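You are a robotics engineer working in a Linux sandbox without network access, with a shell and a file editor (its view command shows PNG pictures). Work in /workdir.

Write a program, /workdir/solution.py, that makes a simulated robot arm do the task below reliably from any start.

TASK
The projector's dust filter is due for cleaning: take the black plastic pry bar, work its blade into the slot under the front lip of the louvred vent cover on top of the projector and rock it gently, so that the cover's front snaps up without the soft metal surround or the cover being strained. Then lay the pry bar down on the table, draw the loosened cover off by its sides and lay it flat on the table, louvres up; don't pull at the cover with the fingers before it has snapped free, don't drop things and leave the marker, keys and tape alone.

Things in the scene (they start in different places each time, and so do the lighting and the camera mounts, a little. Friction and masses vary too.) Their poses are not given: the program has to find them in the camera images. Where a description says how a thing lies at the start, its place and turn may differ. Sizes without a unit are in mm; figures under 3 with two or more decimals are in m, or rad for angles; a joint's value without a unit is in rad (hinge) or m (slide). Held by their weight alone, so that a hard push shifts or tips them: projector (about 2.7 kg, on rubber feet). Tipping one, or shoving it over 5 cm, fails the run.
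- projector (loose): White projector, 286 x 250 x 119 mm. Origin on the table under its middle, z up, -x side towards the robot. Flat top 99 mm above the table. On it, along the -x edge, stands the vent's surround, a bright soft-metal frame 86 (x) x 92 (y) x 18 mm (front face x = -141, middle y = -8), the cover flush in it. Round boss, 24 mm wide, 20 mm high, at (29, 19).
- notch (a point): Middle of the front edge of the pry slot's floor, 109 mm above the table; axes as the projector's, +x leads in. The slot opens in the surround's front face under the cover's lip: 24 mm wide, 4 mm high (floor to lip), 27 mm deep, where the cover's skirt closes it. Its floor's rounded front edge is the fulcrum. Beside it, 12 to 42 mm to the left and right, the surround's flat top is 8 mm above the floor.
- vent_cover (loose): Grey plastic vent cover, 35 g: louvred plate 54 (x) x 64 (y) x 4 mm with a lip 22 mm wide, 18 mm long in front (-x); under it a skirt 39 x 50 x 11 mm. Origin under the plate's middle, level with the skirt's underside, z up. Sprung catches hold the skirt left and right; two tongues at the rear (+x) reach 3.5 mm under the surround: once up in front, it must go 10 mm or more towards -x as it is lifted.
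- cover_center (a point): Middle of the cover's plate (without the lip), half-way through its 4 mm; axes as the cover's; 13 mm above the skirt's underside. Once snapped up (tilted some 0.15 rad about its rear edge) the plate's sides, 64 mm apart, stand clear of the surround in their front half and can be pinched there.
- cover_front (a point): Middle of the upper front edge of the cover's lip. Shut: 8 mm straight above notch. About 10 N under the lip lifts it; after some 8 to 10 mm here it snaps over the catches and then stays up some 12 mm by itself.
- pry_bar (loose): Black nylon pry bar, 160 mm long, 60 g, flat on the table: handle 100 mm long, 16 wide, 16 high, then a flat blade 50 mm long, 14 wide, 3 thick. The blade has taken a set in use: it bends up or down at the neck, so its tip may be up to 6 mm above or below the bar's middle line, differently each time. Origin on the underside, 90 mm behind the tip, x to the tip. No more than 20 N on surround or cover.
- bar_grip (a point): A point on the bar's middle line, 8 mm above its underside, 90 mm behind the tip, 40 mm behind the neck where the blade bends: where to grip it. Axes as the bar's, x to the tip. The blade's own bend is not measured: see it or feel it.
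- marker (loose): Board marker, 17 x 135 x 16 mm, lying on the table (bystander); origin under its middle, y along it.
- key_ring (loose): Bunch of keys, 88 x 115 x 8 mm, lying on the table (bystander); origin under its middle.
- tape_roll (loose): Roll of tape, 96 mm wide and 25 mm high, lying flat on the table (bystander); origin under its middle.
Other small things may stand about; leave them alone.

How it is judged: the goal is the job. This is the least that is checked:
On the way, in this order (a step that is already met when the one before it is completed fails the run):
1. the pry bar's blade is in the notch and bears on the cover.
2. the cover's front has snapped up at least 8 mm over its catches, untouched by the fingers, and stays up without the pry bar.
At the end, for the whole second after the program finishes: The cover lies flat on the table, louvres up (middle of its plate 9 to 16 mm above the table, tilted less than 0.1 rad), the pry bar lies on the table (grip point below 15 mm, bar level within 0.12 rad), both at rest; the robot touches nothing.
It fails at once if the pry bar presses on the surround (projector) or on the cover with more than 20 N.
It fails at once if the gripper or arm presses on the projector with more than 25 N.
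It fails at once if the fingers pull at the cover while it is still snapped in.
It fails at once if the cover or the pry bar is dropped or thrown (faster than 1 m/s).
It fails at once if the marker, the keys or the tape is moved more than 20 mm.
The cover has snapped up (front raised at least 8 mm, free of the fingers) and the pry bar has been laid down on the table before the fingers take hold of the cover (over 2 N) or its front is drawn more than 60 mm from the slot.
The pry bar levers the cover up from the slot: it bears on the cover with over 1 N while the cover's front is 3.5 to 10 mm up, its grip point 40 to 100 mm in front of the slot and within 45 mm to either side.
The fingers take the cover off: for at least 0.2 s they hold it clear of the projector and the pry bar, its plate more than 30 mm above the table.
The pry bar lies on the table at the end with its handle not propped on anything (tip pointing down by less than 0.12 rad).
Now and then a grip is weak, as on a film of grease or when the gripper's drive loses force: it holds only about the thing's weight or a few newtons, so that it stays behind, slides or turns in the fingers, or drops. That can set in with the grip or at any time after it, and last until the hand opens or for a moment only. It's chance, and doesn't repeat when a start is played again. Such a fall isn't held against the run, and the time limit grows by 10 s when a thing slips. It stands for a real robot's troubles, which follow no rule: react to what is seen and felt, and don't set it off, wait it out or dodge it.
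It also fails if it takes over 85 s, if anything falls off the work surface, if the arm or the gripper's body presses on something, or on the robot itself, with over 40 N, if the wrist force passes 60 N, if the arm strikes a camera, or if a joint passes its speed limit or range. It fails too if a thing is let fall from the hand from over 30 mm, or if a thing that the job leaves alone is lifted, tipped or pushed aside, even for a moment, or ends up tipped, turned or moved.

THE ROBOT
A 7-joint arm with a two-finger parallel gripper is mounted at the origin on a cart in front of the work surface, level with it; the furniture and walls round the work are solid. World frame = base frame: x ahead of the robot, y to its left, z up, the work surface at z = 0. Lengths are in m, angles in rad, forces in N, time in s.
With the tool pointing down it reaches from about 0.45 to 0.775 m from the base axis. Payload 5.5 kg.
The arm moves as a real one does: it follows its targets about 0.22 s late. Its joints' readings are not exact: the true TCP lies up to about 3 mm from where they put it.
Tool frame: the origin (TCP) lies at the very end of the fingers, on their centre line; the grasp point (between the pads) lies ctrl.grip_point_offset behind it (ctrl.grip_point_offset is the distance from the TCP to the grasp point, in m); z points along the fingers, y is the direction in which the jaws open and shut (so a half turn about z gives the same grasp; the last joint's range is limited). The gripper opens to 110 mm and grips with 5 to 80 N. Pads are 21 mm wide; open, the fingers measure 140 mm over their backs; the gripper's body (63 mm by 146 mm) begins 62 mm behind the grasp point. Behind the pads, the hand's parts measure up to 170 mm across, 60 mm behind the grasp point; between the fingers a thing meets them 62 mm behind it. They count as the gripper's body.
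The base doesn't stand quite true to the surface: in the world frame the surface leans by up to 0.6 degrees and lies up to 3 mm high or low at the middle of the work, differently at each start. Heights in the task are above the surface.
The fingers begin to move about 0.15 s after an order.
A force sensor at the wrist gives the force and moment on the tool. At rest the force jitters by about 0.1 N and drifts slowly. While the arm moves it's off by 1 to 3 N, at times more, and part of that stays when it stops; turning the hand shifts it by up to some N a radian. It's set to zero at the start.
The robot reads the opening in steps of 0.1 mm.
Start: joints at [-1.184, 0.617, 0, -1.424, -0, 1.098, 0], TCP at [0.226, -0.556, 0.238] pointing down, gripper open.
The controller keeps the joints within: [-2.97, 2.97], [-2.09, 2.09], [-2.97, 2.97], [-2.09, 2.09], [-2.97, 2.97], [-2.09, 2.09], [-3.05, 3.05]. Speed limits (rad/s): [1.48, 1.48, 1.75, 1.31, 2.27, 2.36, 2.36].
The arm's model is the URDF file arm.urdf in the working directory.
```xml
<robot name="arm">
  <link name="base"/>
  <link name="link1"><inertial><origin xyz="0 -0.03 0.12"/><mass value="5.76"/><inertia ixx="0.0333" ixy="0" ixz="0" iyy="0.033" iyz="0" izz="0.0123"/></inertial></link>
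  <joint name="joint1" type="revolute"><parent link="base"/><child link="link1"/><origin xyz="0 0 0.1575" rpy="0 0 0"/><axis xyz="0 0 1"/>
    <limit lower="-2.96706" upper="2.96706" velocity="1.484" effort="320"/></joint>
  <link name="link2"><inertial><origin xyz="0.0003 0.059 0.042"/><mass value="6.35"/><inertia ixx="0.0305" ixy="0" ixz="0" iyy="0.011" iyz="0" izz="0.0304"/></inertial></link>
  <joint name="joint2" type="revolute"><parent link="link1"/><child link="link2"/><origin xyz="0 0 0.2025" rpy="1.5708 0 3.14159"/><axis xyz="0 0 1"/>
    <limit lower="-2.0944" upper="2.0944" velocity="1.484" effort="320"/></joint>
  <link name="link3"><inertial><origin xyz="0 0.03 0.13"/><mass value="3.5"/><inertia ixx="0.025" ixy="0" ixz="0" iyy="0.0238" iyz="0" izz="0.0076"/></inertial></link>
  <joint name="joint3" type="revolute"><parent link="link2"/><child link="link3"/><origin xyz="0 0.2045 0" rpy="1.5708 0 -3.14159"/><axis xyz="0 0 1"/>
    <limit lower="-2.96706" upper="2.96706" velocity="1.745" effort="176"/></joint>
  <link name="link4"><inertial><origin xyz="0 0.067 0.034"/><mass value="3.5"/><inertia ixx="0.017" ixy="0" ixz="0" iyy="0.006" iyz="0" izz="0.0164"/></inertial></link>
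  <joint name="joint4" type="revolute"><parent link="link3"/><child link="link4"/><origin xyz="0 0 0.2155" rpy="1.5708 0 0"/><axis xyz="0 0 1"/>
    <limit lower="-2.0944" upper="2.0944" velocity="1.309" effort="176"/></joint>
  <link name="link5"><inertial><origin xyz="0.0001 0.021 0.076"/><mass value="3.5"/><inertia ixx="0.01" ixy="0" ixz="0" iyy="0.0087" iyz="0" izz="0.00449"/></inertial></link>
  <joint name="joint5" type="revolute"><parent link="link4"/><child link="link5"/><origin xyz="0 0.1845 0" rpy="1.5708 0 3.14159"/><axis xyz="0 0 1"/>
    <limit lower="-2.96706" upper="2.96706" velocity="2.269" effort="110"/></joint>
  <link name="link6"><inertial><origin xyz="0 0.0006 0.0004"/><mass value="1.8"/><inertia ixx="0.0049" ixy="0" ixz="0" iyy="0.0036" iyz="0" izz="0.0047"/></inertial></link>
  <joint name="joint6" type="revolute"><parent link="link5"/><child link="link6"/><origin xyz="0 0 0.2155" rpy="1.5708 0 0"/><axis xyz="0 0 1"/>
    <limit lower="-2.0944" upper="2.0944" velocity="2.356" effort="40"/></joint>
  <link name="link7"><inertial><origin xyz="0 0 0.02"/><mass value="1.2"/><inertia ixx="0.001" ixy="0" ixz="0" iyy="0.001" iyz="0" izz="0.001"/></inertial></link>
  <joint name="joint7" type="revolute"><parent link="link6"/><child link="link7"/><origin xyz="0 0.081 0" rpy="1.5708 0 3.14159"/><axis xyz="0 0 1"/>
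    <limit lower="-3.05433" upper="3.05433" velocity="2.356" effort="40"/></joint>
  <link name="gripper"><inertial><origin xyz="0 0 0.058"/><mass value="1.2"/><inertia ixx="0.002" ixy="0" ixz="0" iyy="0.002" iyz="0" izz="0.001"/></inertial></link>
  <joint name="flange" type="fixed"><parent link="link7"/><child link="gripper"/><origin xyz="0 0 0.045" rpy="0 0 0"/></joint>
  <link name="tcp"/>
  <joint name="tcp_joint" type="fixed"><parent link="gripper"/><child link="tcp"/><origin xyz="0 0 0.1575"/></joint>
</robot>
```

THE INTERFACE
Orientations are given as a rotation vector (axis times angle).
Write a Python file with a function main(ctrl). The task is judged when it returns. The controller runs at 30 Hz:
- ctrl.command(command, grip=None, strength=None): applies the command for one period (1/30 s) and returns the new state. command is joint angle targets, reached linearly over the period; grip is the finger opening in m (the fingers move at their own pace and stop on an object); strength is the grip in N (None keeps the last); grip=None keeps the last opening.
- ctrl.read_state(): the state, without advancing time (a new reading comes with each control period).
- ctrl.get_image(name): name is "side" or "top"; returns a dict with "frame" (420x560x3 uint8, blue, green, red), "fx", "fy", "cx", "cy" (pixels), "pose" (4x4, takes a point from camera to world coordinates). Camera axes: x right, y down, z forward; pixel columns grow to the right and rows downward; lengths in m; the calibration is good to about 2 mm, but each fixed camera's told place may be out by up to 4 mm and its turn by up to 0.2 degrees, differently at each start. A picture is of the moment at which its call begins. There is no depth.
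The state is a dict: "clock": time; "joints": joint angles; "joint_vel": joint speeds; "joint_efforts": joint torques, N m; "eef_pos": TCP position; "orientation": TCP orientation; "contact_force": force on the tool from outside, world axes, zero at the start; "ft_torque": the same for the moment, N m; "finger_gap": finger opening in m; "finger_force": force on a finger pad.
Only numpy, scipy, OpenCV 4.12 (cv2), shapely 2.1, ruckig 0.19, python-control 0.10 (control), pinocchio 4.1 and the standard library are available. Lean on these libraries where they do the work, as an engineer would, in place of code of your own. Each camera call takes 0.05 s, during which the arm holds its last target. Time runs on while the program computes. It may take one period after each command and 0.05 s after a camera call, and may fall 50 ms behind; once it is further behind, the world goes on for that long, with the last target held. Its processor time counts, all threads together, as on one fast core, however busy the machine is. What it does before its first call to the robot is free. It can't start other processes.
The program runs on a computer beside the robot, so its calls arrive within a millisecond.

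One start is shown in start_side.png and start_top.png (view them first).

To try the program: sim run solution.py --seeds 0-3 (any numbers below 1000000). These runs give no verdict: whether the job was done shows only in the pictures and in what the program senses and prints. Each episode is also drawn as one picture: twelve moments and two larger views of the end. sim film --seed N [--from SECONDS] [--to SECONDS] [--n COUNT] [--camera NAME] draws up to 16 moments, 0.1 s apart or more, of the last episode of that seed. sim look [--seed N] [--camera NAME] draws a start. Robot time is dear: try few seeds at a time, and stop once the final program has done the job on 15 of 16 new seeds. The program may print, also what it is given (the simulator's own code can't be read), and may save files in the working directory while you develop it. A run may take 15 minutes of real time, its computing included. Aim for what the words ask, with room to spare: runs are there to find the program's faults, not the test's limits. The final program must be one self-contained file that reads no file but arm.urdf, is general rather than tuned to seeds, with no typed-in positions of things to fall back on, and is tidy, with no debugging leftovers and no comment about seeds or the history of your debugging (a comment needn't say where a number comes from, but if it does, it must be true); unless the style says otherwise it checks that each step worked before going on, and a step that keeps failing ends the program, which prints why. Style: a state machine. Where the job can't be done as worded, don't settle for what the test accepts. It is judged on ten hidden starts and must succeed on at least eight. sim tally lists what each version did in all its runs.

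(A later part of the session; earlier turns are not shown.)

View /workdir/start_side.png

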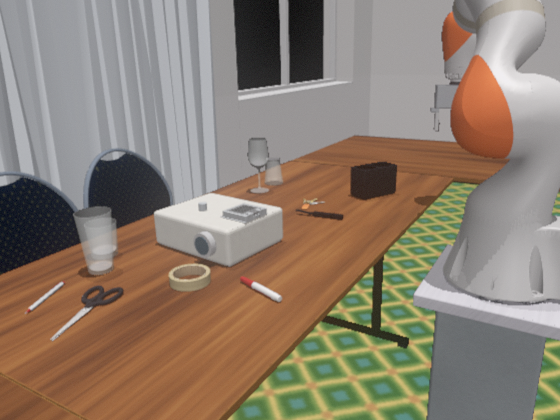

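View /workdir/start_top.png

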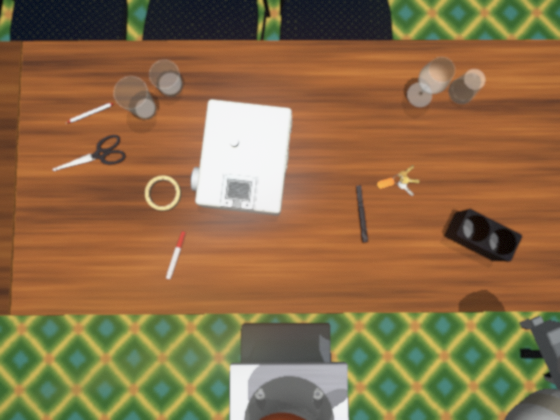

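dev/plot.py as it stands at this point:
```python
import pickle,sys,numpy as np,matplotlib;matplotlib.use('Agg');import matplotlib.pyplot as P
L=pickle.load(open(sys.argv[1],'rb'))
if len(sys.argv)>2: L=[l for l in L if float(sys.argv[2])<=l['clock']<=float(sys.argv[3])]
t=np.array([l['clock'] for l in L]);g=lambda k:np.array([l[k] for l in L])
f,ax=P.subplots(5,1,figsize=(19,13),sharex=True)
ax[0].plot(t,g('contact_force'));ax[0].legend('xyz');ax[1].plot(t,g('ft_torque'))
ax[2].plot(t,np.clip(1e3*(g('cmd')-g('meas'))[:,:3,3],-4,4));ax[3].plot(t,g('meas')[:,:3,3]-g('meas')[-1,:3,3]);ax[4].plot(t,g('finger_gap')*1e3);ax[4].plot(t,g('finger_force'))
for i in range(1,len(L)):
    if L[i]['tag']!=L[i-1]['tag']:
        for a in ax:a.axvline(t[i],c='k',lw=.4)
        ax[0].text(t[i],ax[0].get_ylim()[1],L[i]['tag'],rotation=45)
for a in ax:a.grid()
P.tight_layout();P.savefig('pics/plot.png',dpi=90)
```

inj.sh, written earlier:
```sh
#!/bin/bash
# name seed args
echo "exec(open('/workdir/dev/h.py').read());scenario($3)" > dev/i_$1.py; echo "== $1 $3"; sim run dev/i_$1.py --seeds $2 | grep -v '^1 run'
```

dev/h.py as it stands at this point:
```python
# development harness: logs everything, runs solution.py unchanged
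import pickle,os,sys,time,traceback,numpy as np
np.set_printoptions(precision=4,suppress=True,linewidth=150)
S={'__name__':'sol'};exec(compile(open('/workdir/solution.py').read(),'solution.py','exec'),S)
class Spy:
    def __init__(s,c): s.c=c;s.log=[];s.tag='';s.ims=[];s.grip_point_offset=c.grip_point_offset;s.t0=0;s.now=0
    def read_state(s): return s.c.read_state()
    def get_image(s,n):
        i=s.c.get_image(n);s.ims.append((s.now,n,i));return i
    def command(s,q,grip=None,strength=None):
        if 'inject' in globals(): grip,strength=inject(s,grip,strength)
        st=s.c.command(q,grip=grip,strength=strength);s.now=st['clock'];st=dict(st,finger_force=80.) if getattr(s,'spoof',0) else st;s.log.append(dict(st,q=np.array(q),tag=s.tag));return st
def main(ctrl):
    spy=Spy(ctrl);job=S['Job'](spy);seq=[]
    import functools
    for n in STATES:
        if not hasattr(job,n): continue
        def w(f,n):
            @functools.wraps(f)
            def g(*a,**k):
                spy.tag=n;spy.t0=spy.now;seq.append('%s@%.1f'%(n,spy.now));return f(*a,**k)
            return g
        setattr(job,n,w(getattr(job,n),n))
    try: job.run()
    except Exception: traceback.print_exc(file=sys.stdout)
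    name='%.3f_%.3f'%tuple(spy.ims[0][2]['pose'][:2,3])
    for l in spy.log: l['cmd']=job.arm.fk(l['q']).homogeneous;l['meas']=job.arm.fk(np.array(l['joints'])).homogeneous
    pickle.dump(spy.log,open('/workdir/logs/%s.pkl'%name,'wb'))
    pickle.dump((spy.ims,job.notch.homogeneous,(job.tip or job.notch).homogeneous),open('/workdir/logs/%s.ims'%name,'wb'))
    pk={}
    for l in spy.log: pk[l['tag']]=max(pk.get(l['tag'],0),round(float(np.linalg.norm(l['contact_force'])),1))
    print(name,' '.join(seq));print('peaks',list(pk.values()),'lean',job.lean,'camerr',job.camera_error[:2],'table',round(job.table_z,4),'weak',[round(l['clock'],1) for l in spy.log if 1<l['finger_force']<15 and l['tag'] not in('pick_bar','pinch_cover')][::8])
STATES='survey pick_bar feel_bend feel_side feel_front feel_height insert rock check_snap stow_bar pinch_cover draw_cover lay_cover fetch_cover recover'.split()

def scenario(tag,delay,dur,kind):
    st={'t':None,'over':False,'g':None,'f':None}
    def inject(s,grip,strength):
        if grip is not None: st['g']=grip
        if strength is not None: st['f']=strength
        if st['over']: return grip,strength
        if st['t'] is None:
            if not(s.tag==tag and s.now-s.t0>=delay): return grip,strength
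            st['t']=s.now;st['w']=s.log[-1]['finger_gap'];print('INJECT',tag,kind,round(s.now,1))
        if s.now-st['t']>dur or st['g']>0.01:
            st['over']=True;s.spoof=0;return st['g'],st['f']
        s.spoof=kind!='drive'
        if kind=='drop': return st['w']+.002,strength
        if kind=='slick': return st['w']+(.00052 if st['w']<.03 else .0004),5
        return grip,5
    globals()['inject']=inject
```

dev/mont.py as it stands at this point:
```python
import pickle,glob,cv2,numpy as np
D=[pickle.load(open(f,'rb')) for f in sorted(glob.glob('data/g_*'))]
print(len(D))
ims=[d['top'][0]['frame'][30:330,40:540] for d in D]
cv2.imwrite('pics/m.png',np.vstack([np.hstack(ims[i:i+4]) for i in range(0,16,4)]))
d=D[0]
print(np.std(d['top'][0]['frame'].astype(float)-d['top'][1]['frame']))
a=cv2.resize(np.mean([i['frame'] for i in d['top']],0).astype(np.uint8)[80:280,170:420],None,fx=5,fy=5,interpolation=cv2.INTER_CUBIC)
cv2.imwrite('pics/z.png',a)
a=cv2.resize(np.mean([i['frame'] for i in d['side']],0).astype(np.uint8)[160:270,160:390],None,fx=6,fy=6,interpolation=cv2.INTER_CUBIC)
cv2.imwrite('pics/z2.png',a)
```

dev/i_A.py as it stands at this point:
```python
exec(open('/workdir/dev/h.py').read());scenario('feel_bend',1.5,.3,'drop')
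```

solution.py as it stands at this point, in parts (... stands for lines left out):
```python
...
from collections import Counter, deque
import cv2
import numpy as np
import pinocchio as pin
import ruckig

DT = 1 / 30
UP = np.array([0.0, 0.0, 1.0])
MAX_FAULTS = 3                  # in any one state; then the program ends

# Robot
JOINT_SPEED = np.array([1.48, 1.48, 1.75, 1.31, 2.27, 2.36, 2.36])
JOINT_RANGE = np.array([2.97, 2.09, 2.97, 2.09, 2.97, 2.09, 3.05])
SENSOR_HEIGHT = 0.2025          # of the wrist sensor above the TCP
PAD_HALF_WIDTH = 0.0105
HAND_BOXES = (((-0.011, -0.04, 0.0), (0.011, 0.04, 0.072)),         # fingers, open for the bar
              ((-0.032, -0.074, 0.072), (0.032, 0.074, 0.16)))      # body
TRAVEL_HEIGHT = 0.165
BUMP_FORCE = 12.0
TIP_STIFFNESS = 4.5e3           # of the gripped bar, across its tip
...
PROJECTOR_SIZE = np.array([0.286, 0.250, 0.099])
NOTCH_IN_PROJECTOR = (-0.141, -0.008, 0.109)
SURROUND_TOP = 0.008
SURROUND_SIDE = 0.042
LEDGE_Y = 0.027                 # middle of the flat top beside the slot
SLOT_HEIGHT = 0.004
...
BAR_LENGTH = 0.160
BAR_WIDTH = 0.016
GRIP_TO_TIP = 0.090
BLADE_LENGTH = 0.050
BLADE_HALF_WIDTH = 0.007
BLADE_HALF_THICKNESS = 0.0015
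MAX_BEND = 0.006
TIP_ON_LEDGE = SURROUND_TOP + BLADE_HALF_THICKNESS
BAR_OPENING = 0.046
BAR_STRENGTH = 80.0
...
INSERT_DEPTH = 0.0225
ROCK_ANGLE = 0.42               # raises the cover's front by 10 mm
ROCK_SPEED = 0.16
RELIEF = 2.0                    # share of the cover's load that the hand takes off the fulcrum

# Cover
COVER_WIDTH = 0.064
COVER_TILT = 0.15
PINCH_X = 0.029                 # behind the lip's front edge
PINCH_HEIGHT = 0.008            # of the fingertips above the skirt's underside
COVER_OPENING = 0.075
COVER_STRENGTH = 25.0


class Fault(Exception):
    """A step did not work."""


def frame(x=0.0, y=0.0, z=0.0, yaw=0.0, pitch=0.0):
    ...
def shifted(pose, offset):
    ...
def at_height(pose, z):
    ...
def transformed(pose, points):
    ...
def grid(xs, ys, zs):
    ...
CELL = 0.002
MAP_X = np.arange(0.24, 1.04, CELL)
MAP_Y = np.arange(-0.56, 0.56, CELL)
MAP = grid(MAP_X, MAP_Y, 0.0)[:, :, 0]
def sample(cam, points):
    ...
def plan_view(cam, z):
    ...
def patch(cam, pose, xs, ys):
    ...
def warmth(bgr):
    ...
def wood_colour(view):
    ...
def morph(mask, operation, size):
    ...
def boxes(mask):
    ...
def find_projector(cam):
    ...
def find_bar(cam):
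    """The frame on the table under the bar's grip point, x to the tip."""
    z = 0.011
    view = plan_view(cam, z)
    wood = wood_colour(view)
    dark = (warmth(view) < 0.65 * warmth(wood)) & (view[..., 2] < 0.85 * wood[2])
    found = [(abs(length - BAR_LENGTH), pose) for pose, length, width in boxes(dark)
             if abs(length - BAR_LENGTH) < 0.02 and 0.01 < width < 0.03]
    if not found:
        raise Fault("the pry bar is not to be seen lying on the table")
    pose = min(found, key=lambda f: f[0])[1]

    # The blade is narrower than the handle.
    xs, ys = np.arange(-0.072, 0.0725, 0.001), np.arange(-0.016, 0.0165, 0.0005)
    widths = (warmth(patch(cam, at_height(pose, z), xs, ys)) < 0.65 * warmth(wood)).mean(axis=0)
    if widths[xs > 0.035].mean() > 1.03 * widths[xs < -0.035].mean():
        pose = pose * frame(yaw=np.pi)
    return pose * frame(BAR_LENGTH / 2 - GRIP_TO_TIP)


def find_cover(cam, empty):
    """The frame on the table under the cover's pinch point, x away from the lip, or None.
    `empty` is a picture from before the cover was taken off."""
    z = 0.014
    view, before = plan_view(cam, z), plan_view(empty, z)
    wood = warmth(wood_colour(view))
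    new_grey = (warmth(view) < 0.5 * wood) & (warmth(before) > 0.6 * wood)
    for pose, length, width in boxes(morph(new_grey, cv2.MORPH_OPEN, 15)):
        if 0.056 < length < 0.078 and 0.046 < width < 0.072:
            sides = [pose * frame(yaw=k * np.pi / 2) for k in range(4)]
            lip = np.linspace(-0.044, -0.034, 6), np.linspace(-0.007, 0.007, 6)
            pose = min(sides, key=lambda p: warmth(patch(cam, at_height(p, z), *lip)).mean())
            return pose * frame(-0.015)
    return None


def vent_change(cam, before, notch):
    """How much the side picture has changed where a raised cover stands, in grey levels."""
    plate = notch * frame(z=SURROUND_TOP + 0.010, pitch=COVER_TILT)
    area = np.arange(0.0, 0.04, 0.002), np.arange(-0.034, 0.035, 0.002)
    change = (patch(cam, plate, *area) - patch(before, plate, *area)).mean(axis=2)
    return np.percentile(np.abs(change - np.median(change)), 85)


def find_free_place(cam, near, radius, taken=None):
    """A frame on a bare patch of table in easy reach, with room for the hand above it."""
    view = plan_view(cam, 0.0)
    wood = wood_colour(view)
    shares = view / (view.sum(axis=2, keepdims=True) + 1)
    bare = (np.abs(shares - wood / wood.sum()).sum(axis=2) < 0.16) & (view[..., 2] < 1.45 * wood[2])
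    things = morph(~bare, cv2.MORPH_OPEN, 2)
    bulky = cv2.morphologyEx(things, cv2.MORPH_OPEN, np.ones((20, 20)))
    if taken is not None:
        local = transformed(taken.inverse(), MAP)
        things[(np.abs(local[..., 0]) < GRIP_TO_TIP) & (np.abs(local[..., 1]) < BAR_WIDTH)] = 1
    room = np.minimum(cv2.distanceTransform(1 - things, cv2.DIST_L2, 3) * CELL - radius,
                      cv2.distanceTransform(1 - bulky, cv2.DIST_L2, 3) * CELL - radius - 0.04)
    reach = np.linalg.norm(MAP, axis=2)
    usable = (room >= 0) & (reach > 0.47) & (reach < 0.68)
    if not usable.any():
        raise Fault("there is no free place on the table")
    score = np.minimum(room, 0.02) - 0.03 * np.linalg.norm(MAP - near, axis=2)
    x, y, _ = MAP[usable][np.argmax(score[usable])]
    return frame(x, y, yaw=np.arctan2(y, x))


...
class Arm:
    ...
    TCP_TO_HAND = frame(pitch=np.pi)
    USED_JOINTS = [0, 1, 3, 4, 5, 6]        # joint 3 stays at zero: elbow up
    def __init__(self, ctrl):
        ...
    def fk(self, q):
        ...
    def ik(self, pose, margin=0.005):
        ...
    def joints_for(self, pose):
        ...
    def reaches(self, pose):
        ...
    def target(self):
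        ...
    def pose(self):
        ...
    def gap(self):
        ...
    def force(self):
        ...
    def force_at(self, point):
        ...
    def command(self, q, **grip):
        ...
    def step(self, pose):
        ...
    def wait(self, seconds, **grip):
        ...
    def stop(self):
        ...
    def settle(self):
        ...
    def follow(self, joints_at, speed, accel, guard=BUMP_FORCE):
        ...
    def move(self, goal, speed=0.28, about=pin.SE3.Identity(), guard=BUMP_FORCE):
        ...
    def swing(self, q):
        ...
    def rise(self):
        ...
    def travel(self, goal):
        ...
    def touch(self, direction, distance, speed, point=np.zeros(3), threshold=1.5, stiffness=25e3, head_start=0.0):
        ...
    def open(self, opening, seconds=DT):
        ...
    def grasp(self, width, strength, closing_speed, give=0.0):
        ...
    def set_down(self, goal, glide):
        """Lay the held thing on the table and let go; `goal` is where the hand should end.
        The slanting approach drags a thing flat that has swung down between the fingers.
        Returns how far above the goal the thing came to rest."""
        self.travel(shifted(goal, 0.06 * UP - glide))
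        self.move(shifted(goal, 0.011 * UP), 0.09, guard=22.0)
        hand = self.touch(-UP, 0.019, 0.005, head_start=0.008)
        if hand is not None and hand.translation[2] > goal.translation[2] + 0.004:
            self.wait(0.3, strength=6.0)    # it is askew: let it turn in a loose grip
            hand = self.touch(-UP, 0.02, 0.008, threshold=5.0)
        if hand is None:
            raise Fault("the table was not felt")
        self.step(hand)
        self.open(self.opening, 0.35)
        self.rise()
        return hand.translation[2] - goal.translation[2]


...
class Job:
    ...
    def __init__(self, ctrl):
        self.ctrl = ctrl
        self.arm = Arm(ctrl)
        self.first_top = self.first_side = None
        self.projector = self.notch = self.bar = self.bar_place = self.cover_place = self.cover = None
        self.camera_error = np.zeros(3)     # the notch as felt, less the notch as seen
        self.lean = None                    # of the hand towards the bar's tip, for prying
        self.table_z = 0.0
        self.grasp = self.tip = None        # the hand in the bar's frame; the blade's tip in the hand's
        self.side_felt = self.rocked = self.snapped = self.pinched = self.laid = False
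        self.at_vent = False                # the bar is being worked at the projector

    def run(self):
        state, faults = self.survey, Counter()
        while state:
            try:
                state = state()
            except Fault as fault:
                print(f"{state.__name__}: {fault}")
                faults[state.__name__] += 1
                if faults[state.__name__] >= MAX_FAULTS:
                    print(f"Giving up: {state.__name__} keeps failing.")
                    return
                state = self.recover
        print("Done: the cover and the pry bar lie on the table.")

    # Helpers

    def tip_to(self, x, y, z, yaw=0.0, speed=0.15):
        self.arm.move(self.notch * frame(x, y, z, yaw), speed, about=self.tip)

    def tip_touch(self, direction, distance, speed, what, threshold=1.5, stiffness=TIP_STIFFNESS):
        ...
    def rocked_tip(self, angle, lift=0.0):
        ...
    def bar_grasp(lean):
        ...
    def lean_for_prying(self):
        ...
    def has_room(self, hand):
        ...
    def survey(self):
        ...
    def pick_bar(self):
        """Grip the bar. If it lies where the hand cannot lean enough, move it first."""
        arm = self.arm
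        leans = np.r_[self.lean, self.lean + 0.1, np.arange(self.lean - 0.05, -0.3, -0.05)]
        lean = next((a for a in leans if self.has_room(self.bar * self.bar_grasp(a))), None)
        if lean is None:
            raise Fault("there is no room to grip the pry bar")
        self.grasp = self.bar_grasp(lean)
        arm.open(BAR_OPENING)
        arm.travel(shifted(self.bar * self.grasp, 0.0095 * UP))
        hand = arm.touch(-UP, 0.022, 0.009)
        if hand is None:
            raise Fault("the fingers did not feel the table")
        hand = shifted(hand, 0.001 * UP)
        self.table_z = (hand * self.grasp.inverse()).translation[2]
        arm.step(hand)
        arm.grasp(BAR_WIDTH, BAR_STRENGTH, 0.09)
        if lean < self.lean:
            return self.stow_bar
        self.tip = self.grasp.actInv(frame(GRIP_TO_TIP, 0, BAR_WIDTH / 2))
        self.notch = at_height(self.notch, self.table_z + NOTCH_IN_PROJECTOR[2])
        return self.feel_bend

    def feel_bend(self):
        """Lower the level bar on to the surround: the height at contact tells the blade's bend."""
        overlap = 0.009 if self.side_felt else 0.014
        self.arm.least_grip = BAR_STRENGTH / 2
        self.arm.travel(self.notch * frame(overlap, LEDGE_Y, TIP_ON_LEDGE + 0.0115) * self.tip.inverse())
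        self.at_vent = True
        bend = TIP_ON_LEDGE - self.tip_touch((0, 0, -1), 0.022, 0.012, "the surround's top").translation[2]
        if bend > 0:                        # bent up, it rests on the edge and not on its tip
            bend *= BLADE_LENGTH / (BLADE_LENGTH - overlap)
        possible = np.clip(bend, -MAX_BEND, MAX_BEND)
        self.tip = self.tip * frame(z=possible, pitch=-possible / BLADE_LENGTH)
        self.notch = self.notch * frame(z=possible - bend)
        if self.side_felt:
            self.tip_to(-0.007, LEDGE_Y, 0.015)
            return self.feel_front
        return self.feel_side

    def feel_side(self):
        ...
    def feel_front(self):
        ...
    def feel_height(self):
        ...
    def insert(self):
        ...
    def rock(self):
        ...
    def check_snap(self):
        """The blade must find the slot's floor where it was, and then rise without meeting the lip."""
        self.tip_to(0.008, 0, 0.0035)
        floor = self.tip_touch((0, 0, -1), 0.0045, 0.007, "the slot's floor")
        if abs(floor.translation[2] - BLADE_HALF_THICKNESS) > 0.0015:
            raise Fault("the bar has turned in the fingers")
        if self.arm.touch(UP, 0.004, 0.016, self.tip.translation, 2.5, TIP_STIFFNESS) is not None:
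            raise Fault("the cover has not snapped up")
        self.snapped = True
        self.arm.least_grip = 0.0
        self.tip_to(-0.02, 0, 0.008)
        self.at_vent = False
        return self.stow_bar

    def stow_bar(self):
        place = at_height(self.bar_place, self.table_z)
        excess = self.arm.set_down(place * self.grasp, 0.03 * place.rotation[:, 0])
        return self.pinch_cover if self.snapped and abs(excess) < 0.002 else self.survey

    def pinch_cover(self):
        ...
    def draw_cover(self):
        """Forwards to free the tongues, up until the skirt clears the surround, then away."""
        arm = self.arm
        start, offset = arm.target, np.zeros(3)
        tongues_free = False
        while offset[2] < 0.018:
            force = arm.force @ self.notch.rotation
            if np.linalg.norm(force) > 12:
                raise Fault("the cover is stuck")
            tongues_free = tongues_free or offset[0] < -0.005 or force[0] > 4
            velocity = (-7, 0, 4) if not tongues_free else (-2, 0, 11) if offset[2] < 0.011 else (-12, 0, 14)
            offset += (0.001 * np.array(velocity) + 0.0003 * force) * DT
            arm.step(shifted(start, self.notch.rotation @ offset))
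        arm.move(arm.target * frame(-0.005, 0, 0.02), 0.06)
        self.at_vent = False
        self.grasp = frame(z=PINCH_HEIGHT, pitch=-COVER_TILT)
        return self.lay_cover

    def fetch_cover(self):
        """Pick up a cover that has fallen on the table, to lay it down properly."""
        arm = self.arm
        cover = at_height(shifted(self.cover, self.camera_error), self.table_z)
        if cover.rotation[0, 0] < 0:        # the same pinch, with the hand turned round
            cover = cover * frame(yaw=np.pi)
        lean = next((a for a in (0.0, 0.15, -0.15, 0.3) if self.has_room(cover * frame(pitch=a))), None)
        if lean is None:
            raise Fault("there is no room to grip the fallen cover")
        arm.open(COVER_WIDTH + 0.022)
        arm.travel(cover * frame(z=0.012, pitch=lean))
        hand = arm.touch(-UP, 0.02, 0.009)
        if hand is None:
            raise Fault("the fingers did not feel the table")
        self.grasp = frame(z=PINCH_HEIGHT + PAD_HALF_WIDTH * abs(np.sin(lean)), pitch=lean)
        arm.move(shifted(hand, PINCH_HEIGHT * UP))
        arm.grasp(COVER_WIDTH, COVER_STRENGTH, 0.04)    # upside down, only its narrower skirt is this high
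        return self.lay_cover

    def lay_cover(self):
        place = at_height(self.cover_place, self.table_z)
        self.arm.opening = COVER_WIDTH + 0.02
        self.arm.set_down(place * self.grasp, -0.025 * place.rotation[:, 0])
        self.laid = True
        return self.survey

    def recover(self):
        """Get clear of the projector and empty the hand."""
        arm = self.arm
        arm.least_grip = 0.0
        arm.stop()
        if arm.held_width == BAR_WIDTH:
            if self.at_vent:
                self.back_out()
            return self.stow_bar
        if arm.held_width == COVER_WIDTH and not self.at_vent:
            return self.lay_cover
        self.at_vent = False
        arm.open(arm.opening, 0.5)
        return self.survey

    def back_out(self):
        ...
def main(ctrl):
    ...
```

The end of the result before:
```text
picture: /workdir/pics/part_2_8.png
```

```bash
cd /workdir; python3 - <<'E'
s=open('solution.py').read()
def rep(a,b):
    global s
    assert s.count(a)==1,a
    s=s.replace(a,b)
def between(a,b,new):
    global s
    i=s.index(a);j=s.index(b,i);s=s[:i]+new+s[j:]
rep('''MAX_FAULTS = 3                  # in any one state; then the program ends
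''','''MAX_FAULTS = 3                  # in any one state; then the program ends
TIME_LIMIT = 85.0
''')
between('def find_cover(','def vent_change','''def find_cover(cam, empty):
    """The frame on the table under the cover's middle, y along its width, or None.
    `empty` is a picture from before the cover was taken off."""
    view, before = plan_view(cam, 0.014), plan_view(empty, 0.014)
    wood = warmth(wood_colour(view))
    new_grey = (warmth(view) < 0.5 * wood) & (warmth(before) > 0.6 * wood)
    for pose, length, width in boxes(morph(new_grey, cv2.MORPH_OPEN, 15)):     # without the lip
        if 0.054 < length < 0.078 and 0.046 < width < 0.072:
            x, y, _ = transformed(pose.inverse(), MAP[new_grey]).T
            lip_along = np.sum((np.abs(np.abs(x) - 0.039) < 0.005) & (np.abs(y) < 0.009))
            lip_across = np.sum((np.abs(np.abs(y) - 0.039) < 0.005) & (np.abs(x) < 0.009))
            if lip_along > lip_across:
                return pose
            return pose * frame(yaw=-np.copysign(np.pi / 2, pose.rotation[1, 0]))
    return None


def is_bare(view, wood):
    """Where a view shows nothing but the table, lit or shaded."""
    shares = view / (view.sum(axis=2, keepdims=True) + 1)
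    return (np.abs(shares - wood / wood.sum()).sum(axis=2) < 0.16) & (view[..., 2] < 1.45 * wood[2])


def fingers_fit(cam, pose, opening):
    """Whether the table is bare where the open fingers would come down."""
    wood = wood_colour(plan_view(cam, 0.0))
    xs, ys = np.linspace(-0.013, 0.013, 12), opening / 2 + np.linspace(0.0, 0.02, 9)
    return is_bare(patch(cam, at_height(pose, 0.005), xs, np.r_[ys, -ys]), wood).mean() > 0.95


''')
rep('''    wood = wood_colour(view)
    shares = view / (view.sum(axis=2, keepdims=True) + 1)
    bare = (np.abs(shares - wood / wood.sum()).sum(axis=2) < 0.16) & (view[..., 2] < 1.45 * wood[2])
    things = morph(~bare, cv2.MORPH_OPEN, 2)
''','''    things = morph(~is_bare(view, wood_colour(view)), cv2.MORPH_OPEN, 2)
''')
rep('''        self.travel(shifted(goal, 0.06 * UP - glide))
        self.move(shifted(goal, 0.011 * UP), 0.09, guard=22.0)
''','''        away = self.target.translation - goal.translation
        if np.linalg.norm(away[:2]) > 0.04:
            self.travel(shifted(goal, 0.06 * UP - glide))
        elif away[2] > 0.06:
            self.move(shifted(goal, 0.06 * UP - glide))
        self.move(shifted(goal, 0.011 * UP), 0.09, guard=22.0)
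''')
between('        self.first_top = self.first_side = None','    # Helpers','''        self.first_top = self.first_side = None
        self.projector = self.notch = self.bar_place = self.cover_place = None
        self.camera_error = np.zeros(3)     # the notch as felt, less the notch as seen
        self.table_z = 0.0
        self.lean = None                    # of the hand towards the bar's tip, for prying
        self.thing = None                   # the frame under the thing that is to be picked up
        self.grasp = None                   # the hand in that frame
        self.tip = None                     # the blade's tip in the hand frame
        self.at_vent = False                # the held thing is in the vent or close to it
        self.bar_stowed = True
        self.notch_felt = self.rocked = self.snapped = self.pinched = self.laid = False
        self.quitting = False

    def run(self):
        state, faults = self.survey, Counter()
        while state:
            try:
                state = state()
            except Fault as fault:
                print(f"{state.__name__}: {fault}")
                faults[state.__name__] += 1
                if self.quitting:
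                    return
                if faults[state.__name__] >= MAX_FAULTS:
                    print(f"Giving up: {state.__name__} keeps failing.")
                    self.quitting = True
                state = self.recover

''')
s=s.replace('self.side_felt','self.notch_felt')
between('    # States','        hand = arm.touch(-UP, 0.022','''    def choose_bar_grasp(self, bar):
        """The grasp for prying if there is room for it, else one that will do to move the bar."""
        leans = np.r_[self.lean, np.arange(self.lean - 0.1, -0.35, -0.1), self.lean + 0.15]
        for back in (0.0, 0.025, 0.045, 0.06, -0.018):
            for lean in leans:
                grasp = frame(-back) * self.bar_grasp(lean)
                if self.has_room(bar * grasp):
                    return grasp
        return None

    def time_left(self):
        return TIME_LIMIT - self.arm.state["clock"]

    # States

    def survey(self):
        """Look with the arm out of the way, and choose what to do next."""
        if self.first_top is not None:
            self.arm.swing(self.arm.home)
            self.arm.wait(0.3)
        if self.quitting:
            return None
        top, side = self.ctrl.get_image("top"), self.ctrl.get_image("side")
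        if self.pinched:
            return self.survey_cover(top)
        bar = find_bar(top)
        if self.first_top is None:
            self.projector = find_projector(top)
            self.notch = self.projector * frame(*NOTCH_IN_PROJECTOR)
            self.lean = self.lean_for_prying()
            roomy = self.has_room(bar * self.bar_grasp(self.lean))
            self.bar_place = bar if roomy else find_free_place(top, bar.translation, 0.10)
            self.first_top, self.first_side = top, side
        self.cover_place = find_free_place(top, self.notch.translation, 0.07, taken=self.bar_place)
        if self.rocked and not self.snapped:
            self.snapped = vent_change(side, self.first_side, self.notch) > 12
        self.thing = shifted(bar, self.camera_error)
        self.grasp = self.choose_bar_grasp(self.thing)
        if self.snapped and (self.bar_stowed or self.grasp is None):
            return self.pinch_cover
        if self.grasp is None:
            raise Fault("there is no room to grip the pry bar")
        return self.pick_bar

    def survey_cover(self, top):
        """The rest of the survey, once the fingers have had hold of the cover."""
        cover = find_cover(top, self.first_top)
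        if cover is None:
            if self.laid:
                raise Fault("the cover is not to be seen lying flat on the table")
            return self.pinch_cover
        if self.laid:
            find_bar(top)
            print("Done: the cover and the pry bar lie on the table.")
            return None
        self.thing = shifted(cover, self.camera_error)
        if self.time_left() > 18 and fingers_fit(top, cover, FETCH_OPENING) and self.has_room(self.thing):
            return self.fetch_cover
        print("The cover fell on the table and is left there; which side is up has not been checked.")
        return None

    def pick_bar(self):
        """Feel the table with the open fingers, and grip the bar just above it."""
        arm = self.arm
        arm.open(BAR_OPENING)
        arm.travel(shifted(self.thing * self.grasp, 0.0095 * UP))
''')
rep('''        if lean < self.lean:
            return self.stow_bar
''','''        self.bar_stowed = False
        if self.snapped or not self.grasp.isApprox(self.bar_grasp(self.lean)):
            return self.stow_bar
''')
rep('''        return self.pinch_cover if self.snapped and abs(excess) < 0.002 else self.survey
''','''        self.bar_stowed = True
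        if self.in_doubt or abs(excess) > 0.002:
            return self.survey
        if self.snapped:
            return self.pinch_cover
        self.thing, self.grasp = self.bar_place, self.bar_grasp(self.lean)     # it was moved for a better grip
        return self.pick_bar
''')
rep('''        self.bar_stowed = True
        self.notch_felt''','''        self.in_doubt = False               # there has been a fault since the last survey
        self.bar_stowed = True
        self.notch_felt''')
rep('''        if self.quitting:
            return None
        top,''','''        if self.quitting:
            return None
        self.in_doubt = False
        top,''')
rep('''        arm.least_grip = 0.0
        arm.stop()''','''        self.in_doubt = True
        arm.least_grip = 0.0
        arm.stop()''')
between('    def fetch_cover','    def recover','''    def fetch_cover(self):
        """Pick up a cover that has fallen on the table, to lay it down properly. If it lies
        louvres down, the fingers meet only its narrower skirt and the grasp fails."""
        arm = self.arm
        arm.open(FETCH_OPENING)
        arm.travel(at_height(self.thing, 0.025))
        arm.move(at_height(self.thing, self.table_z + 0.01), 0.03)
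        hand = arm.touch(-UP, 0.02, 0.006)
        if hand is None:
            raise Fault("the fingers did not feel the table")
        self.grasp = frame(z=PINCH_HEIGHT)
        arm.move(hand * self.grasp)
        arm.grasp(COVER_WIDTH, COVER_STRENGTH, 0.04)
        return self.lay_cover

    def lay_cover(self):
        place = at_height(self.cover_place, self.table_z)
        self.arm.opening = FETCH_OPENING
        self.arm.set_down(place * self.grasp, -0.025 * place.rotation[:, 0])
        self.laid = True
        if self.time_left() < 5:
            print("The cover has been set down; there is no time for a last look.")
            return None
        return self.survey

''')
rep("COVER_OPENING = 0.075\n","COVER_OPENING = 0.075           # the fingertips stand on the surround\nFETCH_OPENING = 0.084           # at the table\n")
rep('''        tongues_free = False
        while offset[2] < 0.018:
''','''        tongues_free = False
        while offset[2] < 0.018:
            arm.least_grip = 0.0 if tongues_free else COVER_STRENGTH / 2    # it can still be let go and gripped anew
''')
open('solution.py','w').write(s)
s=open('dev/h.py').read()
s=s.replace("except Exception: traceback","except BaseException: traceback")
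open('dev/h.py','w').write(s)
E
python3 - <<'E'
import sys;sys.path.insert(0,'.')
from solution import *
import pickle
ims,N,_=pickle.load(open('logs/0.443_0.010.ims','rb'));tops=[i[2] for i in ims if i[1]=='top']
for t in tops[1:]:
    c=find_cover(t,tops[0]);print(None if c is None else (c.translation,c.rotation[:2,0],fingers_fit(t,c,.084)))
c=find_cover(tops[2],tops[0]);cv2.imwrite('pics/z.png',patch(tops[2],at_height(c,.014),np.arange(-.1,.1,.0004),np.arange(-.1,.1,.0004)).astype(np.uint8))
E
(dev/inj.sh A 6 "'feel_bend',1.5,.3,'drop'" >A.txt &
dev/inj.sh B 10 "'insert',2.,99,'slick'" >B.txt &
dev/inj.sh C 11 "'draw_cover',1.5,.3,'drop'" >C.txt &
dev/inj.sh D 12 "'lay_cover',1.,.3,'drop'" >D.txt & wait); cat A.txt B.txt C.txt D.txt
```

View /workdir/pics/z.png

```text
None
(array([ 0.48592303, -0.17838464,  0.        ]), array([0.8320503 , 0.55470019]), np.True_)
(array([ 0.48869229, -0.17953845,  0.        ]), array([0.8320503 , 0.55470019]), np.True_)
(array([ 0.49040541, -0.18156757,  0.        ]), array([0.81373347, 0.58123819]), np.True_)
== A 'feel_bend',1.5,.3,'drop'
seed 6: ran (35.07 s)
  peaks (forces smoothed over 0.04 s; joint_speed as a share of its limit): {'wrist_N': 16.9, 'joint_speed': 0.7}
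  printed:
    INJECT feel_bend drop 7.2
    feel_bend: the grip has gone weak
    recover: the thing slipped out of the fingers
    survey: there is no room to grip the pry bar
    pick_bar: the fingers closed to 12 mm on a thing 16 mm wide
    pick_bar: the fingers closed to 12 mm on a thing 16 mm wide
    survey: there is no room to grip the pry bar
    survey: there is no room to grip the pry bar
    Giving up: survey keeps failing.
    0.456_-0.010 survey@0.0 pick_bar@0.0 feel_bend@5.7 recover@7.5 recover@7.7 survey@8.4 recover@10.5 survey@11.3 pick_bar@11.8 recover@17.4 survey@18.2 pick_bar@21.5 recover@27.1 survey@27.9 recover@31.2 survey@32.1 recover@32.5 survey@33.4
    peaks [19.3, 3.8, 11.2, 4.6] lean 0.25 camerr [0. 0.] table 0.0018 weak []
seed 6 drawn, picture: /workdir/pics/film_33_6.png
== B 'insert',2.,99,'slick'
seed 10: stopped at 85.00 s: out of time (85.0 s, 0.05 s of it while the program computed)
  peaks (forces smoothed over 0.04 s; joint_speed as a share of its limit): {'wrist_N': 14.68, 'joint_speed': 0.69}
  printed:
    INJECT insert slick 20.4
    check_snap: the blade did not feel the slot's floor
    Traceback (most recent call last):
      File "<string>", line 24, in main
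      File "solution.py", line 468, in run
        state = state()
      File "<string>", line 21, in g
      File "solution.py", line 733, in pinch_cover
        arm.grasp(COVER_WIDTH, COVER_STRENGTH, 0.02, give=0.0005)
        ~~~~~~~~~^^^^^^^^^^^^^^^^^^^^^^^^^^^^^^^^^^^^^^^^^^^^^^^^
      File "solution.py", line 411, in grasp
        self.command(self.joints_for(shifted(start, across * offset)),
        ~~~~~~~~~~~~^^^^^^^^^^^^^^^^^^^^^^^^^^^^^^^^^^^^^^^^^^^^^^^^^^
      File "solution.py", line 311, in command
        self.state = self.ctrl.command(self.q, **grip)
                     ~~~~~~~~~~~~~~~~~^^^^^^^^^^^^^^^^
      File "<string>", line 12, in command
    Over: ended
    0.460_0.003 survey@0.0 pick_bar@0.0 feel_bend@4.9 feel_side@9.2 feel_front@13.8 feel_height@16.3 insert@18.4 rock@21.9 check_snap@25.5 recover@27.1 stow_bar@28.2 survey@35.5 pick_bar@36.9 stow_bar@42.2 pick_bar@49.6 feel_bend@53.9 feel_front@58.5 feel_height@61.3 insert@63.2 rock@66.7 check_snap@70.3 stow_bar@72.9 pinch_cover@80.0
    peaks [16.4, 5.0, 3.3, 5.2, 2.7, 1.8, 3.4, 3.4, 1.0, 15.4, 4.0, 8.1] lean 0.30000000000000004 camerr [ 0.0082 -0.007 ] table 0.0004 weak []
seed 10 drawn, picture: /workdir/pics/film_35_10.png
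== C 'draw_cover',1.5,.3,'drop'
seed 11: ran (64.57 s)
  peaks (forces smoothed over 0.04 s; joint_speed as a share of its limit): {'wrist_N': 11.61, 'joint_speed': 0.69}
  printed:
    draw_cover: the grip has gone weak
    draw_cover: the grip has gone weak
    draw_cover: the grip has gone weak
    Giving up: draw_cover keeps failing.
    0.434_0.014 survey@0.0 pick_bar@0.0 feel_bend@5.3 feel_side@10.0 feel_front@14.3 feel_height@16.7 insert@18.6 rock@22.1 check_snap@25.7 stow_bar@28.3 pinch_cover@35.1 draw_cover@40.8 recover@40.9 survey@41.6 pinch_cover@44.1 draw_cover@50.4 recover@50.5 survey@51.2 pinch_cover@53.7 draw_cover@60.0 recover@60.1 survey@60.8
    peaks [13.2, 4.2, 3.4, 5.1, 1.9, 1.7, 6.1, 2.0, 12.3, 11.4, 1.1, 1.0, 5.8] lean 0.45000000000000007 camerr [ 0.0031 -0.0024] table -0.0029 weak [40.9, 41.1, 50.6, 50.8]
seed 11 drawn, picture: /workdir/pics/film_34_11.png
== D 'lay_cover',1.,.3,'drop'
seed 12: ran (49.59 s, 0.06 s of it while the program computed)
  peaks (forces smoothed over 0.04 s; joint_speed as a share of its limit): {'wrist_N': 11.56, 'joint_speed': 0.7}
  printed:
    INJECT lay_cover drop 44.5
    lay_cover: the thing slipped out of the fingers
    The cover fell on the table and is left there; which side is up has not been checked.
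    0.434_0.010 survey@0.0 pick_bar@0.0 feel_bend@5.1 feel_side@9.6 feel_front@14.3 feel_height@17.0 insert@19.0 rock@22.4 check_snap@26.1 stow_bar@28.7 pinch_cover@35.3 draw_cover@41.0 lay_cover@43.5 recover@45.0 survey@45.8
    peaks [9.2, 4.6, 3.7, 6.2, 2.8, 1.5, 6.7, 2.6, 13.2, 12.1, 6.5, 4.7, 2.1, 5.3] lean 0.45000000000000007 camerr [-0.0013 -0.0069] table 0.0014 weak []
seed 12 drawn, picture: /workdir/pics/film_36_12.png
```

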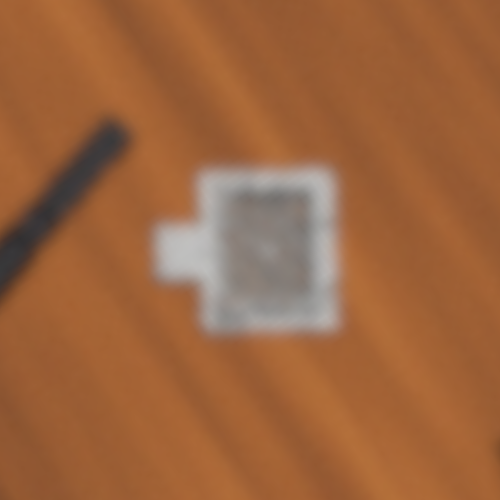

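```bash
cd /workdir; wc solution.py; python3 dev/plot.py logs/0.434_0.014.pkl 38.5 42; python3 - <<'E'
import sys;sys.path.insert(0,'.')
from solution import *
import pickle
ims,N,_=pickle.load(open('logs/0.456_-0.010.ims','rb'));tops=[i[2] for i in ims if i[1]=='top'];r=[]
for t in tops[:5]:
    c=find_bar(t);print(c.translation,c.rotation[:2,0]);r.append(patch(t,at_height(c,.011),np.arange(-.1,.12,.0005),np.arange(-.1,.1,.0005)).astype(np.uint8))
ims,N,_=pickle.load(open('logs/0.434_0.010.ims','rb'));t=[i[2] for i in ims if i[1]=='top'];c=find_cover(t[-1],t[0]);print(c.translation,fingers_fit(t[-1],c,.084))
r.append(patch(t[-1],at_height(c,.011),np.arange(-.1,.12,.0005)*1.5,np.arange(-.1,.1,.0005)*1.5).astype(np.uint8))
cv2.imwrite('pics/z.png',np.vstack([np.hstack(r[:3]),np.hstack(r[3:])]))
E
```

View /workdir/pics/z.png

View /workdir/pics/plot.png

```text
  812  4234 36676 solution.py
[0.4650166  0.21142045 0.        ] [0.99792531 0.06438228]
[0.51347122 0.05997216 0.        ] [-0.38235174 -0.92401685]
[0.51344002 0.05998913 0.        ] [-0.37729685 -0.92609237]
[0.51626505 0.05868911 0.        ] [-0.35897912 -0.93334559]
[0.51730012 0.05825028 0.        ] [-0.37139063 -0.92847671]
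[0.33038531 0.13771564 0.        ] False
```

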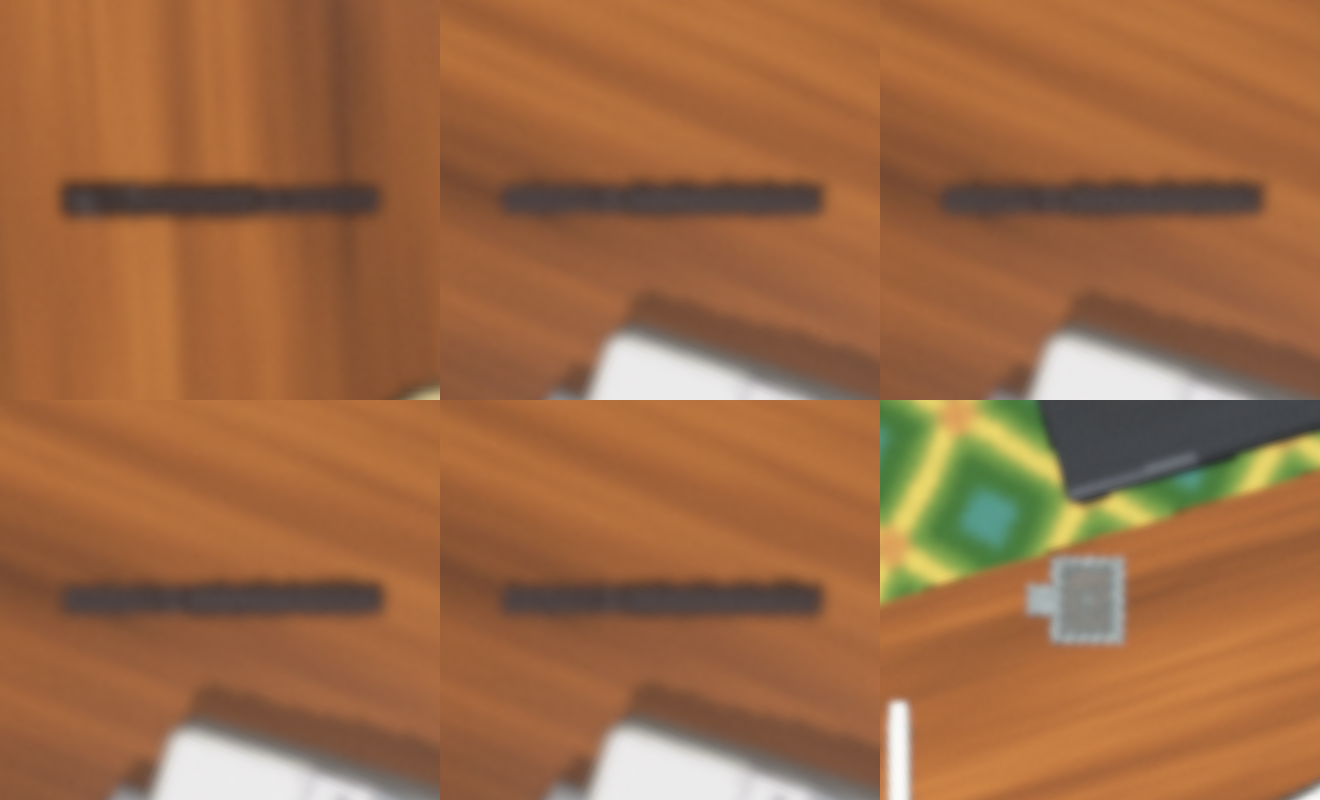

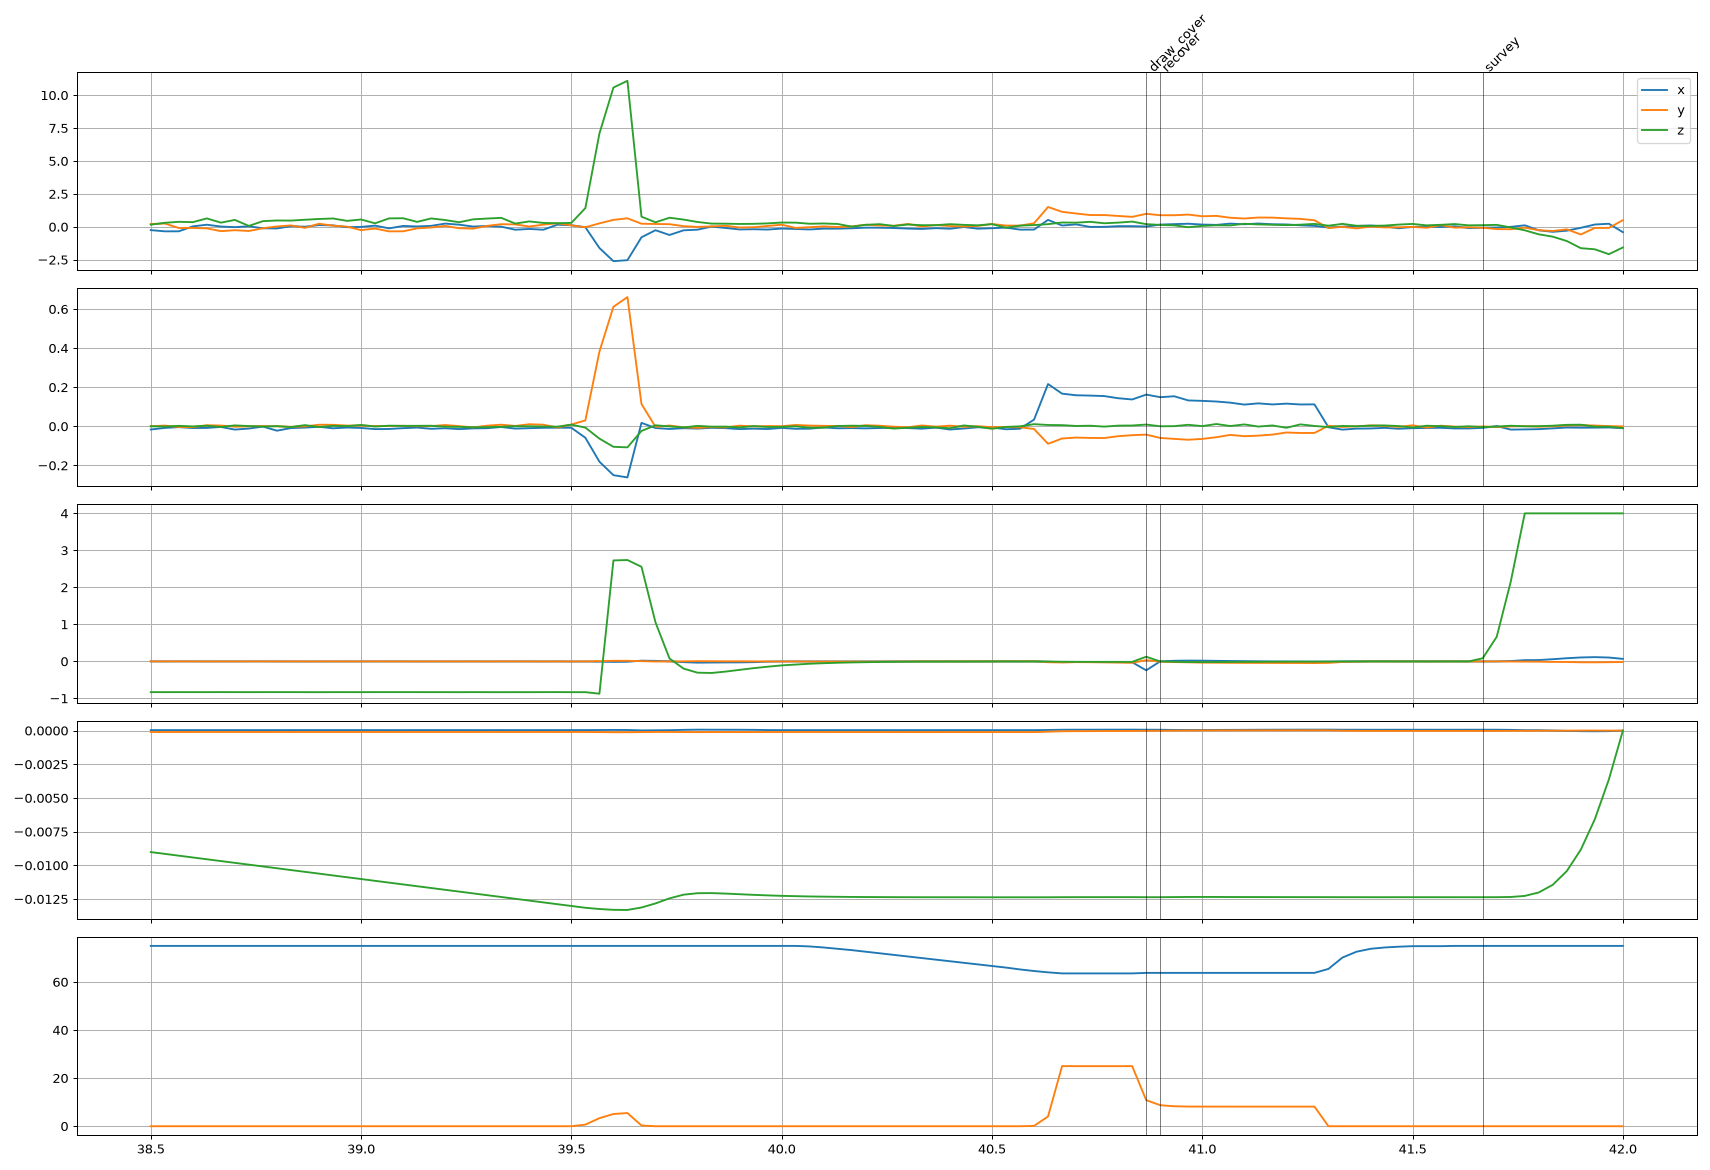

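```bash
cd /workdir; python3 - <<'E'
import pickle,glob,numpy as np
L=pickle.load(open('logs/0.434_0.014.pkl','rb'))
for a in (40.55,50.15,59.75):
    print([(round(l['finger_force'],1),round(l['finger_gap']*1e3,1)) for l in L if a<l['clock']<a+.9])
L=pickle.load(open('logs/0.443_0.010.pkl','rb'))
print([(round(l['clock'],1),round(l['finger_force'],1)) for l in L if 4.6<l['clock']<13][::4])
E
python3 - <<'E'
import sys;sys.path.insert(0,'/workdir')
from solution import *
import pickle,glob
cams=[pickle.load(open(f,'rb'))['top'][0] for f in sorted(glob.glob('/workdir/data/g_*'))]
cams+=[i[2] for i in pickle.load(open('/workdir/logs/0.456_-0.010.ims','rb'))[0] if i[1]=='top'][1:4]
for f in glob.glob('/workdir/logs/*.ims'): cams.append([i[2] for i in pickle.load(open(f,'rb'))[0] if i[1]=='top'][-1])
for cam in cams:
    p=find_bar(cam)
    p=p*frame(.01)
    if p.rotation[0,0]<0:p=p*frame(yaw=np.pi)
    xs,ys=np.arange(-0.072, 0.0725, 0.001), np.arange(-0.018, 0.0185, 0.0005)
    v=patch(cam,at_height(p,.011),xs,ys);out=[]
    for ch in (warmth(v),v[...,2],v[...,2]-v[...,0]):
      w=[]
      for m in (xs<-.035,xs>.035):
        pr=ch[:,m].mean(1);i=np.argmin(np.convolve(pr,np.ones(15),'valid'))+7;lo=pr[i-4:i+5].mean()
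        l=np.clip((pr[:5].mean()-pr[:i])/(pr[:5].mean()-lo),0,1);r=np.clip((pr[-5:].mean()-pr[i:])/(pr[-5:].mean()-lo),0,1)
        w.append((l.sum()+r.sum())*.5)
      out.append(round(float(w[0]-w[1]),1))
    print(out,end=' ')
E
```

```text
[(0.0, 65.2), (0.1, 64.6), (4.1, 64.0), (25.0, 63.6), (25.0, 63.6), (25.0, 63.6), (25.0, 63.6), (25.0, 63.6), (25.0, 63.6), (10.9, 63.8), (8.7, 63.8), (8.3, 63.8), (8.2, 63.8), (8.2, 63.8), (8.2, 63.8), (8.2, 63.8), (8.2, 63.8), (8.2, 63.8), (8.2, 63.8), (8.2, 63.8), (8.2, 63.8), (8.2, 63.8), (0.0, 65.5), (0.0, 70.2), (0.0, 72.6), (0.0, 73.8), (0.0, 74.4)]
[(0.0, 65.2), (0.0, 64.6), (1.5, 63.9), (25.0, 63.6), (25.0, 63.6), (25.0, 63.6), (25.0, 63.6), (25.0, 63.6), (14.6, 63.7), (11.8, 63.8), (11.2, 63.8), (11.1, 63.8), (11.1, 63.8), (11.1, 63.8), (11.1, 63.8), (11.1, 63.8), (11.1, 63.8), (11.1, 63.8), (11.1, 63.8), (11.1, 63.8), (11.1, 63.8), (11.1, 63.8), (0.0, 65.3), (0.0, 70.2), (0.0, 72.6), (0.0, 73.8), (0.0, 74.4)]
[(0.0, 65.2), (0.0, 64.6), (1.4, 63.9), (25.0, 63.6), (25.0, 63.6), (25.0, 63.6), (25.0, 63.6), (25.0, 63.6), (10.5, 63.8), (3.3, 63.9), (1.3, 64.0), (1.0, 64.0), (0.9, 64.0), (0.9, 64.0), (0.9, 64.0), (0.9, 64.0), (0.9, 64.0), (0.9, 64.0), (0.9, 64.0), (0.9, 64.0), (0.9, 64.0), (0.9, 64.0), (0.0, 65.6), (0.0, 70.3), (0.0, 72.6), (0.0, 73.8), (0.0, 74.5)]
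[(4.6, 0.0), (4.8, 0.0), (4.9, 0.0), (5.0, 79.8), (5.2, 79.8), (5.3, 79.8), (5.4, 79.8), (5.5, 79.8), (5.7, 79.8), (5.8, 79.8), (6.0, 79.8), (6.1, 79.8), (6.2, 79.8), (6.3, 79.8), (6.5, 79.8), (6.6, 5.3), (6.8, 80.0), (6.9, 80.0), (7.0, 80.0), (7.2, 80.0), (7.3, 80.0), (7.4, 80.0), (7.5, 80.0), (7.7, 80.0), (7.8, 80.0), (8.0, 80.0), (8.1, 80.0), (8.2, 80.0), (8.3, 80.0), (8.5, 80.0), (8.6, 80.0), (8.8, 80.0), (8.9, 80.0), (9.0, 80.0), (9.2, 80.0), (9.3, 80.0), (9.4, 80.0), (9.6, 80.0), (9.7, 80.0), (9.8, 80.0), (9.9, 6.0), (10.1, 6.0), (10.2, 6.0), (10.3, 6.0), (10.5, 6.0), (10.6, 6.0), (10.8, 6.0), (10.9, 6.0), (11.0, 6.0), (11.2, 6.0), (11.3, 6.0), (11.4, 6.0), (11.6, 25.0), (11.7, 0.0), (11.8, 0.0), (11.9, 0.0), (12.1, 0.0), (12.2, 0.0), (12.3, 0.0), (12.5, 0.0), (12.6, 0.0), (12.8, 0.0), (12.9, 0.0)]
[1.3, 2.7, 2.4] [2.2, 3.7, 3.3] [4.0, 4.5, 4.0] [2.3, 3.8, 3.1] [0.9, 2.5, 2.3] [1.1, 2.4, 2.5] [1.2, 2.5, 2.4] [1.6, 2.4, 2.1] [2.4, 3.8, 3.0] [2.3, 4.2, 3.0] [2.7, 4.1, 3.5] [3.7, 4.7, 4.0] [1.0, 3.1, 2.6] [1.7, 3.2, 2.5] [3.4, 3.8, 3.1] [1.5, 2.8, 2.7] [-0.3, 0.1, 0.2] [-0.3, -0.1, 0.2] [-0.3, 0.5, 0.4] [2.0, 3.0, 2.9] [-0.0, 0.9, 0.7] [1.4, 2.7, 2.1] [3.3, 3.8, 3.6] [1.3, 2.7, 2.4] [3.3, 3.9, 3.3] [0.4, 2.1, 2.0] [2.2, 3.7, 3.2] [2.2, 3.5, 3.0] [1.4, 2.5, 2.2] [2.0, 3.1, 2.5] [0.6, 2.5, 2.0]
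```

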